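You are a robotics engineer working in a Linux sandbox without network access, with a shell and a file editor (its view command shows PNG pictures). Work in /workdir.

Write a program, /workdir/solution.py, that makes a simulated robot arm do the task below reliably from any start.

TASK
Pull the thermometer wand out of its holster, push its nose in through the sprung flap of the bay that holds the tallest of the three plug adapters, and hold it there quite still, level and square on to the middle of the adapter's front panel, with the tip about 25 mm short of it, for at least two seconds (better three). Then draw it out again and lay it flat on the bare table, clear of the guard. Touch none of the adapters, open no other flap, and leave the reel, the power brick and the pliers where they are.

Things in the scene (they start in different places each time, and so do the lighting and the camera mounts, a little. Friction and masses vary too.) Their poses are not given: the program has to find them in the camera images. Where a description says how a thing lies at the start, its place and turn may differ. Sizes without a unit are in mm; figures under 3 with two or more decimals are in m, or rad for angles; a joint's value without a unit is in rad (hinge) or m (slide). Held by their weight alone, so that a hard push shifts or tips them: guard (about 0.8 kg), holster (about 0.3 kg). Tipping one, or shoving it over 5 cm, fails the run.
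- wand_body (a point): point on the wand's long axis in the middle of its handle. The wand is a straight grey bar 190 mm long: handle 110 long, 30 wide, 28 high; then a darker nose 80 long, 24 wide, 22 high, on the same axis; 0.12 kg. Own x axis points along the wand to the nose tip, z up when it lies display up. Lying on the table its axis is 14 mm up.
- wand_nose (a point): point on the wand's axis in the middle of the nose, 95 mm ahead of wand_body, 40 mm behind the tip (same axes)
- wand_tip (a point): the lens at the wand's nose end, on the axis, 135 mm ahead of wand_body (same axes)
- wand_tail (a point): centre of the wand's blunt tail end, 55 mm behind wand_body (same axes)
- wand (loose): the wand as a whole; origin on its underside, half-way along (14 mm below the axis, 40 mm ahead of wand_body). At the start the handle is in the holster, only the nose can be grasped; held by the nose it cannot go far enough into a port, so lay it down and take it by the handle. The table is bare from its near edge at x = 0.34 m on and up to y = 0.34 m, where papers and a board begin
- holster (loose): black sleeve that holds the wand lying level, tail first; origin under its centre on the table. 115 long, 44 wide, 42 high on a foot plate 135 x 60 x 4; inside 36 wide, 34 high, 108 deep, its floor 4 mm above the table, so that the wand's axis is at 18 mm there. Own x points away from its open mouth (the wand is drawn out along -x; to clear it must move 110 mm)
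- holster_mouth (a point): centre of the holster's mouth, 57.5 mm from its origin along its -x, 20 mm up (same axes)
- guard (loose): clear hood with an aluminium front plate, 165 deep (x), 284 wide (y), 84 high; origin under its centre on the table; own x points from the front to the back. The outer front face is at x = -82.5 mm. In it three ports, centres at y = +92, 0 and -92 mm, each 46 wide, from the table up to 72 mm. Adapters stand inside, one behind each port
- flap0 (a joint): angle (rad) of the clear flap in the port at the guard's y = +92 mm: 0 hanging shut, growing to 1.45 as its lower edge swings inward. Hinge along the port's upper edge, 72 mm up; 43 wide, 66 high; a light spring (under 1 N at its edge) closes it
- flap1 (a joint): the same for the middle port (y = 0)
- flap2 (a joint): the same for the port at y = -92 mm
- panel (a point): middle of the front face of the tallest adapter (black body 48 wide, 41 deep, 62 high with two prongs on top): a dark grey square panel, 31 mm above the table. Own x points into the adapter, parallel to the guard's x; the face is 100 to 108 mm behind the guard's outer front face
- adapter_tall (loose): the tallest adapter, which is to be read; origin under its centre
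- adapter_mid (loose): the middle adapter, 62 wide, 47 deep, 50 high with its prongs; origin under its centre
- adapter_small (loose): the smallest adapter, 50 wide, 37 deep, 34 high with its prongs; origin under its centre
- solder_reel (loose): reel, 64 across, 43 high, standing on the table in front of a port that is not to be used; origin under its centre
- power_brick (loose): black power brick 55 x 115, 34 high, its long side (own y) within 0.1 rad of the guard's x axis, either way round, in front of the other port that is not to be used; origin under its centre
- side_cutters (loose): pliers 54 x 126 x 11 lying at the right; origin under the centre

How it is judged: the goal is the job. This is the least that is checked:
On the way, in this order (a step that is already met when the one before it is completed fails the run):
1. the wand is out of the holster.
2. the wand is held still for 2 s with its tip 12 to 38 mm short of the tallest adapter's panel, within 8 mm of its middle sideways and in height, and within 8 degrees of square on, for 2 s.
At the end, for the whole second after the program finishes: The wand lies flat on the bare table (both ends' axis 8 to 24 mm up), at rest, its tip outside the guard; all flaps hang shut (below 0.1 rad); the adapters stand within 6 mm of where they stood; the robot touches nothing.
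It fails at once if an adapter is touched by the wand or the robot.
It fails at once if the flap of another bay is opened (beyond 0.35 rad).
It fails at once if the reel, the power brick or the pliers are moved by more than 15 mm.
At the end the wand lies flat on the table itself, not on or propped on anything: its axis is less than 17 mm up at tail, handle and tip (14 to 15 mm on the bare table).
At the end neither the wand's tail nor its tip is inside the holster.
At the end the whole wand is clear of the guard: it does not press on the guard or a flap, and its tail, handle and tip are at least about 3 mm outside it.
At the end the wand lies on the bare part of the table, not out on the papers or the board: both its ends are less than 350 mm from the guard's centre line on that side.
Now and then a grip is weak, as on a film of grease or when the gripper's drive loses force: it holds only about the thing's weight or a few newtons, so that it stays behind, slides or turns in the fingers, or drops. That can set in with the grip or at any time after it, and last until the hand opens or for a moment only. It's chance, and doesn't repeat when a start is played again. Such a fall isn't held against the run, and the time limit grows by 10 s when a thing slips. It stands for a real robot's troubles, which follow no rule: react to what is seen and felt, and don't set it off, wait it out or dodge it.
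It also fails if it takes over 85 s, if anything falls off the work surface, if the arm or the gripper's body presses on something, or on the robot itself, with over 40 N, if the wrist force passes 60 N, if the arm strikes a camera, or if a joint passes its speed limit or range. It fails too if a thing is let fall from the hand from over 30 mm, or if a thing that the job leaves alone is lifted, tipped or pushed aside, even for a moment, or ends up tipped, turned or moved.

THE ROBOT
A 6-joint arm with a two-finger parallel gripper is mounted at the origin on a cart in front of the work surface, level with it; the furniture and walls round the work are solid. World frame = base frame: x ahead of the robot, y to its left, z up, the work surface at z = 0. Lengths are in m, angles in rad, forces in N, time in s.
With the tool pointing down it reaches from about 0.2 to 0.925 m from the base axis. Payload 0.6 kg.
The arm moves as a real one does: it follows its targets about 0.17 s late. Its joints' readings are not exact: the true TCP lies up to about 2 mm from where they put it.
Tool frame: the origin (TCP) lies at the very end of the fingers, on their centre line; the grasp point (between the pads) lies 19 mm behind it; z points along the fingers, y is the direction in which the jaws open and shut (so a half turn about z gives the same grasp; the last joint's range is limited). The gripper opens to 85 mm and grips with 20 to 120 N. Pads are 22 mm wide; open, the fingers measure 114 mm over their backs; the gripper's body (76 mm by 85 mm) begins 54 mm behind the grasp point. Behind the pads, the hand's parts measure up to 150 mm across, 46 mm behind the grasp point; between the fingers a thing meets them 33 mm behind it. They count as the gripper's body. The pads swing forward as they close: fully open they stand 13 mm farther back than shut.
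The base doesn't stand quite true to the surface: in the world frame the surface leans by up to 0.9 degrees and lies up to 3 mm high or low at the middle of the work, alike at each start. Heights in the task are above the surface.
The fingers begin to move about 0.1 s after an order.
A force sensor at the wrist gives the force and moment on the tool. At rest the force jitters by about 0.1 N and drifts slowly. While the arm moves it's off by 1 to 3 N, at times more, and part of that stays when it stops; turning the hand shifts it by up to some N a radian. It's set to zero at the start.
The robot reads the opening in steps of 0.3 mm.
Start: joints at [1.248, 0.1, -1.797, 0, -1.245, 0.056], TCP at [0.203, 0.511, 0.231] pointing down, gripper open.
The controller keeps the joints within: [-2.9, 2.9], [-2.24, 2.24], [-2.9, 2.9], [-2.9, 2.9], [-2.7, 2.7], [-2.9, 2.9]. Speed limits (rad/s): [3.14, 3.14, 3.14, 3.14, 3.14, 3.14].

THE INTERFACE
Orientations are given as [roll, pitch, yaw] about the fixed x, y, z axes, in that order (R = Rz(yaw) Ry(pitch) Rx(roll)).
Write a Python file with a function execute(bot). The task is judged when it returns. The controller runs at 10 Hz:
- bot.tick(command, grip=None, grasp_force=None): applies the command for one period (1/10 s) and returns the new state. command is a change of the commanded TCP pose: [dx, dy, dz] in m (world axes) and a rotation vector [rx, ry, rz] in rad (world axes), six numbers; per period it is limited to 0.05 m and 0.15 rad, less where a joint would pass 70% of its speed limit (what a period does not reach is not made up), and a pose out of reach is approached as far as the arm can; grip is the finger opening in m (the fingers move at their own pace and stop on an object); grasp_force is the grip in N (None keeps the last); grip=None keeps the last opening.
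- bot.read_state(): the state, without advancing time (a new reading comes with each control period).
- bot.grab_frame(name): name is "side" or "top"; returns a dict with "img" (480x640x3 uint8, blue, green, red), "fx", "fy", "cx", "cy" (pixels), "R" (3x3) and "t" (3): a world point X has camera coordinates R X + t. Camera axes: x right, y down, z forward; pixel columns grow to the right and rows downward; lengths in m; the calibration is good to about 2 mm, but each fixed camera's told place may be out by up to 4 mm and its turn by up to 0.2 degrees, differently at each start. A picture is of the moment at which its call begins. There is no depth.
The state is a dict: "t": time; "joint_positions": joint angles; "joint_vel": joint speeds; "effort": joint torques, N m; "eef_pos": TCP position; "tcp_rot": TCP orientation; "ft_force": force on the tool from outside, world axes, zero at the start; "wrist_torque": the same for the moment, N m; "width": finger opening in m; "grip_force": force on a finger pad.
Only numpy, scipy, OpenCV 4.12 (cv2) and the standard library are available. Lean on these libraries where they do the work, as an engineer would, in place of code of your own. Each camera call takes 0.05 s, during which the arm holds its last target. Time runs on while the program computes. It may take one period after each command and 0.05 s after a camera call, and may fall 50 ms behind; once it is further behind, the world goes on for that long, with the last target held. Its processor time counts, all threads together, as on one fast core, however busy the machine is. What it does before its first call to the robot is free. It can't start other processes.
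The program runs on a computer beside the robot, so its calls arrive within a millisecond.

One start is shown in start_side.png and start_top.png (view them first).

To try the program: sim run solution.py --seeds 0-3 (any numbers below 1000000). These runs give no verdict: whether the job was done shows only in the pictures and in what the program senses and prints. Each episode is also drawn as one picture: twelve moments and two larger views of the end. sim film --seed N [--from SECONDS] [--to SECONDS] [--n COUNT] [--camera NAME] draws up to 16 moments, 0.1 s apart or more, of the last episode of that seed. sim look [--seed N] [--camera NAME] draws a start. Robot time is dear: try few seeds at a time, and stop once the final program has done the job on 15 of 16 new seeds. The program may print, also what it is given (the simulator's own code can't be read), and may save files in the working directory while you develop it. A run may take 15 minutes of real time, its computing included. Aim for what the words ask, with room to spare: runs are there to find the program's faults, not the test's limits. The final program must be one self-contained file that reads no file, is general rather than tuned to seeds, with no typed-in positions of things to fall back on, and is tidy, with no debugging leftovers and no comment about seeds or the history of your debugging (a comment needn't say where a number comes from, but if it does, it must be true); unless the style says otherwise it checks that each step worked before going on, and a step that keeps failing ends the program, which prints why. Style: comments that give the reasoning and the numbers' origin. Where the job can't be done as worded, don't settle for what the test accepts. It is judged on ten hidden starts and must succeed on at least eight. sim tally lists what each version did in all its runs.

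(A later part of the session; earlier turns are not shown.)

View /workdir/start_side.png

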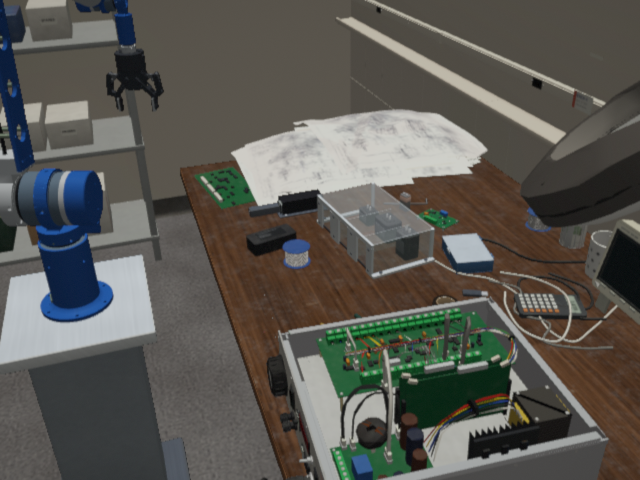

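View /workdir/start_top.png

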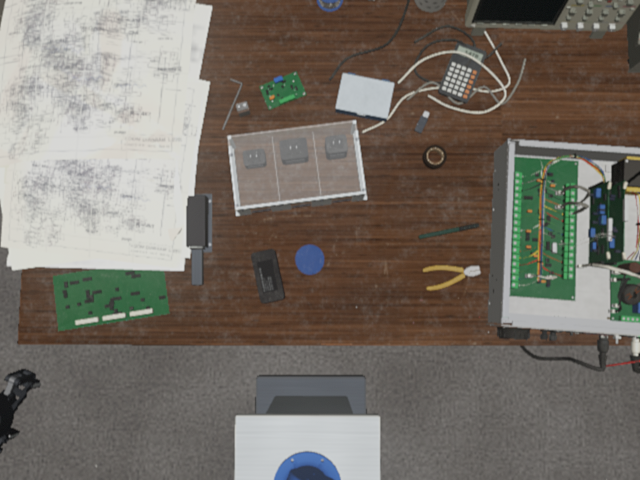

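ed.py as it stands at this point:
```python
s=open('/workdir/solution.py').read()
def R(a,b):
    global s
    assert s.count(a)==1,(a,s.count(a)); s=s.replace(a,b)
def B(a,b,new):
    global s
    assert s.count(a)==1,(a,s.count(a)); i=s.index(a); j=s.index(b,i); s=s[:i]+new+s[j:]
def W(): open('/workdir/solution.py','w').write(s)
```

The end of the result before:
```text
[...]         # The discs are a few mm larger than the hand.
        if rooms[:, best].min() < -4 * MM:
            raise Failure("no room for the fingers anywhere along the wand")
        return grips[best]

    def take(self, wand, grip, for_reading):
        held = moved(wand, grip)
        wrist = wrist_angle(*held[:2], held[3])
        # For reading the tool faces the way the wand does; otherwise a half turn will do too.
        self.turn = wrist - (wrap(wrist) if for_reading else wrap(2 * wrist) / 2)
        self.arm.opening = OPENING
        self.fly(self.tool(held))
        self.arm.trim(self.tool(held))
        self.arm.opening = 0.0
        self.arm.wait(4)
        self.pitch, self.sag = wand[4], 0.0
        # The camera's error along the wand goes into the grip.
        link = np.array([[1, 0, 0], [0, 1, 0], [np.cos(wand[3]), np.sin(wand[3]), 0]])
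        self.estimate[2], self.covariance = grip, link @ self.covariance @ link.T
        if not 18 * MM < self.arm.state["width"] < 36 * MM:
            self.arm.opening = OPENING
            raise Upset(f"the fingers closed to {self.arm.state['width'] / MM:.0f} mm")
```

```bash
cd /workdir; cat > e12.py <<'E'
import ed; from ed import R,B,W
R('''        bare |= (distance(self.holster, grown(HOLSTERED_NOSE, 10 * MM), cells) < 0) & (top.sample(top.light, cells) < 0.7)
''','''        # The table under the nose will be free, except where there is paper.
        under_nose = distance(self.holster, grown(HOLSTERED_NOSE, 10 * MM), cells) < 0
        bare |= under_nose & (top.sample(top.light, cells) < 0.7)
''')
R("wish[3] % np.pi - np.pi * (wish[3] % np.pi > np.pi / 2))","wrap(2 * wish[3]) / 2)")
R('''        forces = [self.arm.state["ft_force"][2]]
''','''        rest = self.arm.state["ft_force"][2]
''')
R('[2] - forces[0] > 10','[2] - rest > 10')
R('''        start = np.zeros(4)
        for i''','''        # Scan pitch, aside, along, height and pitch again before refining all four together.
        start = np.zeros(4)
        for i''')
R("# Half the","# Half the") if False else None
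W()
E
python3 e12.py; sim run solution.py --seeds 2000-2007 | grep -v "printed\|drawn"
```

```text
seed 2000: ran (42.25 s, 1.65 s of it while the program computed)
  peaks (forces smoothed over 0.04 s; joint_speed as a share of its limit): {'wrist_N': 11.86, 'joint_speed': 0.53}
    adapters from the left: mid, tall, small; panel 107.3 mm in, -2.5 mm aside
      9.1 s  table at +1.4 and +0.2 mm
      9.1 s  taking the wand 43 mm from its tip
     19.5 s  taking the wand 118 mm from its tip
     31.1 s  tip 24.8 mm short of the panel, -0.3 mm aside
     34.5 s  tip 24.6 mm short of the panel, -0.3 mm aside
     40.6 s  done: the adapter is read and the wand lies on the bare table
seed 2001: ran (43.61 s, 1.31 s of it while the program computed)
  peaks (forces smoothed over 0.04 s; joint_speed as a share of its limit): {'wrist_N': 9.71, 'joint_speed': 0.52}
    adapters from the left: mid, small, tall; panel 102.6 mm in, -0.9 mm aside
     10.2 s  table at +2.5 and +0.4 mm
     10.2 s  taking the wand 43 mm from its tip
     20.3 s  taking the wand 118 mm from its tip
     32.0 s  tip 23.6 mm short of the panel, +0.7 mm aside
     35.3 s  tip 23.4 mm short of the panel, +0.1 mm aside
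     42.0 s  done: the adapter is read and the wand lies on the bare table
seed 2002: ran (51.45 s, 1.55 s of it while the program computed)
  peaks (forces smoothed over 0.04 s; joint_speed as a share of its limit): {'wrist_N': 21.42, 'joint_speed': 0.55}
    adapters from the left: tall, small, mid; panel 107.2 mm in, -1.8 mm aside
      8.8 s  table at +1.4 and +0.6 mm
      8.8 s  taking the wand 43 mm from its tip
     13.9 s  the wand has slid -12 mm, sunk +4 mm and tipped +1 degrees in the fingers
     18.3 s  taking the wand 118 mm from its tip
     29.3 s  taking the wand 118 mm from its tip
     40.2 s  tip 23.8 mm short of the panel, +0.1 mm aside
     43.5 s  tip 23.8 mm short of the panel, +0.0 mm aside
     49.9 s  done: the adapter is read and the wand lies on the bare table
seed 2003: ran (64.14 s, 2.34 s of it while the program computed)
  peaks (forces smoothed over 0.04 s; joint_speed as a share of its limit): {'wrist_N': 20.02, 'joint_speed': 0.53}
    adapters from the left: mid, small, tall; panel 105.1 mm in, -2.3 mm aside
     10.0 s  table at +2.4 and +0.7 mm
     10.0 s  taking the wand 43 mm from its tip
     20.8 s  taking the wand 118 mm from its tip
     32.6 s  tip 24.4 mm short of the panel, +0.6 mm aside
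     35.9 s  tip 24.6 mm short of the panel, -0.3 mm aside
     37.7 s  the wand has slid -2 mm, sunk +1 mm and tipped +9 degrees in the fingers
     38.1 s  the wand has slid +0 mm, sunk +2 mm and tipped +9 degrees in the fingers
     43.5 s  taking the wand 118 mm from its tip
     52.5 s  tip 23.9 mm short of the panel, +0.3 mm aside
     55.9 s  tip 24.0 mm short of the panel, -0.3 mm aside
     62.6 s  done: the adapter is read and the wand lies on the bare table
seed 2004: ran (52.13 s, 1.83 s of it while the program computed)
  peaks (forces smoothed over 0.04 s; joint_speed as a share of its limit): {'wrist_N': 16.9, 'joint_speed': 0.54}
    adapters from the left: small, mid, tall; panel 105.2 mm in, -2.5 mm aside
     10.1 s  table at +2.3 and +0.4 mm
     10.1 s  taking the wand 43 mm from its tip
     21.1 s  taking the wand 118 mm from its tip
     24.9 s  the grip has faltered (40 N)
     29.2 s  taking the wand 118 mm from its tip
     40.6 s  tip 23.6 mm short of the panel, +1.1 mm aside
     43.9 s  tip 23.8 mm short of the panel, +0.7 mm aside
     50.6 s  done: the adapter is read and the wand lies on the bare table
seed 2005: ran (43.57 s, 1.57 s of it while the program computed)
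  peaks (forces smoothed over 0.04 s; joint_speed as a share of its limit): {'wrist_N': 13.02, 'joint_speed': 0.55}
    adapters from the left: small, mid, tall; panel 106.4 mm in, +0.2 mm aside
     10.3 s  table at +2.2 and +0.2 mm
     10.3 s  taking the wand 43 mm from its tip
     20.7 s  taking the wand 118 mm from its tip
     31.9 s  tip 24.3 mm short of the panel, +0.9 mm aside
     35.2 s  tip 24.3 mm short of the panel, +0.0 mm aside
     42.0 s  done: the adapter is read and the wand lies on the bare table
seed 2006: ran (42.95 s, 1.45 s of it while the program computed)
  peaks (forces smoothed over 0.04 s; joint_speed as a share of its limit): {'wrist_N': 11.37, 'joint_speed': 0.54}
    adapters from the left: tall, mid, small; panel 104.5 mm in, +3.7 mm aside
      8.8 s  table at +1.3 and +0.6 mm
      8.8 s  taking the wand 43 mm from its tip
     19.2 s  taking the wand 118 mm from its tip
     32.1 s  tip 24.1 mm short of the panel, -0.2 mm aside
     35.4 s  tip 25.0 mm short of the panel, -0.7 mm aside
     41.4 s  done: the adapter is read and the wand lies on the bare table
seed 2007: ran (50.08 s, 2.38 s of it while the program computed)
  peaks (forces smoothed over 0.04 s; joint_speed as a share of its limit): {'wrist_N': 10.92, 'joint_speed': 0.53}
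    adapters from the left: tall, mid, small; panel 104.0 mm in, +0.2 mm aside
      9.0 s  table at +1.3 and +0.6 mm
      9.0 s  taking the wand 43 mm from its tip
     19.4 s  taking the wand 118 mm from its tip
     23.3 s  the grip has faltered (39 N)
     27.6 s  taking the wand 118 mm from its tip
     38.7 s  tip 24.3 mm short of the panel, -0.0 mm aside
     42.1 s  tip 24.2 mm short of the panel, -0.2 mm aside
     48.5 s  done: the adapter is read and the wand lies on the bare table
8 run
```

```bash
cd /workdir && md5sum solution.py && sim run solution.py --seeds 2008-2015 2>&1 | tail -150
```

```bash
cd /workdir && ls pics | grep -E '20[01][0-9]'; sim tally | tail -20
```

```text
f455eff24c72a2a43f32693adadb5b29  solution.py
seed 2008: ran (57.25 s, 1.85 s of it while the program computed)
  peaks (forces smoothed over 0.04 s; joint_speed as a share of its limit): {'wrist_N': 17.35, 'joint_speed': 0.33}
  printed:
    adapters from the left: small, tall, mid; panel 102.7 mm in, +0.4 mm aside
      9.8 s  table at +1.7 and -0.2 mm
      9.8 s  taking the wand 43 mm from its tip
     12.9 s  the fingers closed to 5 mm
     16.3 s  taking the wand 63 mm from its tip
     20.9 s  the fingers closed to 5 mm
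     24.4 s  taking the wand 63 mm from its tip
     28.8 s  the fingers closed to 5 mm
     32.2 s  taking the wand 63 mm from its tip
     36.6 s  the fingers closed to 5 mm
     40.0 s  taking the wand 63 mm from its tip
     44.3 s  the fingers closed to 5 mm
     47.8 s  taking the wand 63 mm from its tip
     52.2 s  the fingers closed to 5 mm
    giving up: the job is still not done after six grips
seed 2009: ran (18.77 s, 0.88 s of it while the program computed)
  peaks (forces smoothed over 0.04 s; joint_speed as a share of its limit): {'wrist_N': 21.53, 'joint_speed': 0.34}
  printed:
    adapters from the left: small, mid, tall; panel 103.9 mm in, -3.2 mm aside
     10.7 s  table at +2.3 and -0.2 mm
     10.7 s  taking the wand 43 mm from its tip
     13.8 s  the fingers closed to 5 mm
    giving up: no room for the fingers anywhere along the wand
seed 2010: ran (44.56 s, 1.46 s of it while the program computed)
  peaks (forces smoothed over 0.04 s; joint_speed as a share of its limit): {'wrist_N': 12.45, 'joint_speed': 0.55}
  printed:
    adapters from the left: mid, small, tall; panel 105.0 mm in, +2.1 mm aside
      9.7 s  table at +2.0 and +0.2 mm
      9.7 s  taking the wand 43 mm from its tip
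     20.0 s  taking the wand 118 mm from its tip
     33.3 s  tip 25.2 mm short of the panel, +0.6 mm aside
     36.6 s  tip 25.1 mm short of the panel, +0.5 mm aside
     43.0 s  done: the adapter is read and the wand lies on the bare table
seed 2011: ran (43.98 s, 1.48 s of it while the program computed)
  peaks (forces smoothed over 0.04 s; joint_speed as a share of its limit): {'wrist_N': 13.02, 'joint_speed': 0.52}
  printed:
    adapters from the left: mid, small, tall; panel 108.3 mm in, -2.0 mm aside
      9.6 s  table at +2.3 and +0.9 mm
      9.6 s  taking the wand 43 mm from its tip
     20.2 s  taking the wand 118 mm from its tip
     32.4 s  tip 23.9 mm short of the panel, +0.6 mm aside
     35.8 s  tip 24.0 mm short of the panel, +0.1 mm aside
     42.4 s  done: the adapter is read and the wand lies on the bare table
seed 2012: ran (43.72 s, 1.82 s of it while the program computed)
  peaks (forces smoothed over 0.04 s; joint_speed as a share of its limit): {'wrist_N': 11.13, 'joint_speed': 0.55}
  printed:
    adapters from the left: mid, small, tall; panel 105.8 mm in, -2.4 mm aside
      9.6 s  table at +2.1 and +0.5 mm
      9.6 s  taking the wand 43 mm from its tip
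     19.9 s  taking the wand 118 mm from its tip
     32.3 s  tip 24.5 mm short of the panel, +1.0 mm aside
     35.6 s  tip 24.1 mm short of the panel, +0.3 mm aside
     42.2 s  done: the adapter is read and the wand lies on the bare table
seed 2013: ran (43.74 s, 1.74 s of it while the program computed)
  peaks (forces smoothed over 0.04 s; joint_speed as a share of its limit): {'wrist_N': 10.68, 'joint_speed': 0.54}
  printed:
    adapters from the left: mid, small, tall; panel 104.4 mm in, -0.4 mm aside
      9.8 s  table at +2.5 and +0.7 mm
      9.8 s  taking the wand 43 mm from its tip
     20.4 s  taking the wand 118 mm from its tip
     31.9 s  tip 24.3 mm short of the panel, +0.7 mm aside
     35.2 s  tip 24.2 mm short of the panel, -0.0 mm aside
     42.1 s  done: the adapter is read and the wand lies on the bare table
seed 2014: ran (45.67 s, 1.37 s of it while the program computed)
  peaks (forces smoothed over 0.04 s; joint_speed as a share of its limit): {'wrist_N': 13.76, 'joint_speed': 0.56}
  printed:
    adapters from the left: small, mid, tall; panel 102.8 mm in, -2.3 mm aside
     10.1 s  table at +2.6 and +0.5 mm
     10.1 s  taking the wand 43 mm from its tip
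     20.6 s  taking the wand 118 mm from its tip
     33.9 s  tip 23.6 mm short of the panel, +2.1 mm aside
     37.2 s  tip 23.7 mm short of the panel, +0.3 mm aside
     44.1 s  done: the adapter is read and the wand lies on the bare table
seed 2015: ran (52.38 s, 2.38 s of it while the program computed)
  peaks (forces smoothed over 0.04 s; joint_speed as a share of its limit): {'wrist_N': 15.81, 'joint_speed': 0.54}
  printed:
    adapters from the left: small, tall, mid; panel 104.2 mm in, +2.3 mm aside
      9.7 s  table at +2.1 and +0.8 mm
      9.7 s  taking the wand 43 mm from its tip
     20.4 s  taking the wand 118 mm from its tip
     24.2 s  the grip has faltered (31 N)
     24.5 s  the wand has slid -1 mm, sunk +2 mm and tipped +6 degrees in the fingers
     29.1 s  taking the wand 118 mm from its tip
     41.0 s  tip 24.5 mm short of the panel, +1.0 mm aside
     44.4 s  tip 24.8 mm short of the panel, -0.1 mm aside
     50.9 s  done: the adapter is read and the wand lies on the bare table
seed 2008 drawn, picture: /workdir/pics/film_134_2008.png
seed 2009 drawn, picture: /workdir/pics/film_134_2009.png
seed 2010 drawn, picture: /workdir/pics/film_134_2010.png
seed 2011 drawn, picture: /workdir/pics/film_134_2011.png
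seed 2012 drawn, picture: /workdir/pics/film_134_2012.png
seed 2013 drawn, picture: /workdir/pics/film_134_2013.png
seed 2014 drawn, picture: /workdir/pics/film_134_2014.png
seed 2015 drawn, picture: /workdir/pics/film_134_2015.png
8 run
```

```text
film_126_2000.png
film_126_2001.png
film_126_2002.png
film_126_2003.png
film_126_2004.png
film_126_2005.png
film_126_2006.png
film_126_2007.png
film_134_2008.png
film_134_2009.png
film_134_2010.png
film_134_2011.png
film_134_2012.png
film_134_2013.png
film_134_2014.png
film_134_2015.png
versions 1-1: 92 runs
version 2, exp1.py: 1 runs, on seeds 0; peak wrist force 14 N, highest fall 0 mm, largest shift of a thing to be left alone 0 mm
version 3, exp2.py: 2 runs, on seeds 0-1; peak wrist force 46 N, highest fall 0 mm, largest shift of a thing to be left alone 0 mm
version 4, dev.py: 4 runs, on seeds 0-3; peak wrist force 14 N, highest fall 0 mm, largest shift of a thing to be left alone 0 mm
version 5, dev.py: 6 runs, on seeds 6-11; peak wrist force 22 N, highest fall 0 mm, largest shift of a thing to be left alone 0 mm
version 6, fa.py: 1 runs, on seeds 2; peak wrist force 11 N, highest fall 1 mm, largest shift of a thing to be left alone 0 mm
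version 7, fb.py: 1 runs, on seeds 3; peak wrist force 10 N, highest fall 9 mm, largest shift of a thing to be left alone 0 mm
version 8, fc.py: 1 runs, on seeds 4; peak wrist force 20 N, highest fall 8 mm, largest shift of a thing to be left alone 0 mm
version 9, fa.py: 1 runs, on seeds 7; peak wrist force 12 N, highest fall 8 mm, largest shift of a thing to be left alone 2 mm
version 10, fb.py: 1 runs, on seeds 3; peak wrist force 10 N, highest fall 0 mm, largest shift of a thing to be left alone 0 mm
version 11, dev.py: 4 runs, on seeds 113,120,126,148; peak wrist force 31 N, highest fall 0 mm, largest shift of a thing to be left alone 0 mm
version 12, dev.py: 4 runs, on seeds 126,148,156,177; peak wrist force 21 N, highest fall 0 mm, largest shift of a thing to be left alone 0 mm
version 13, solution.py as it stands: 16 runs, on seeds 2000-2015; peak wrist force 22 N, highest fall 0 mm, largest shift of a thing to be left alone 0 mm
```

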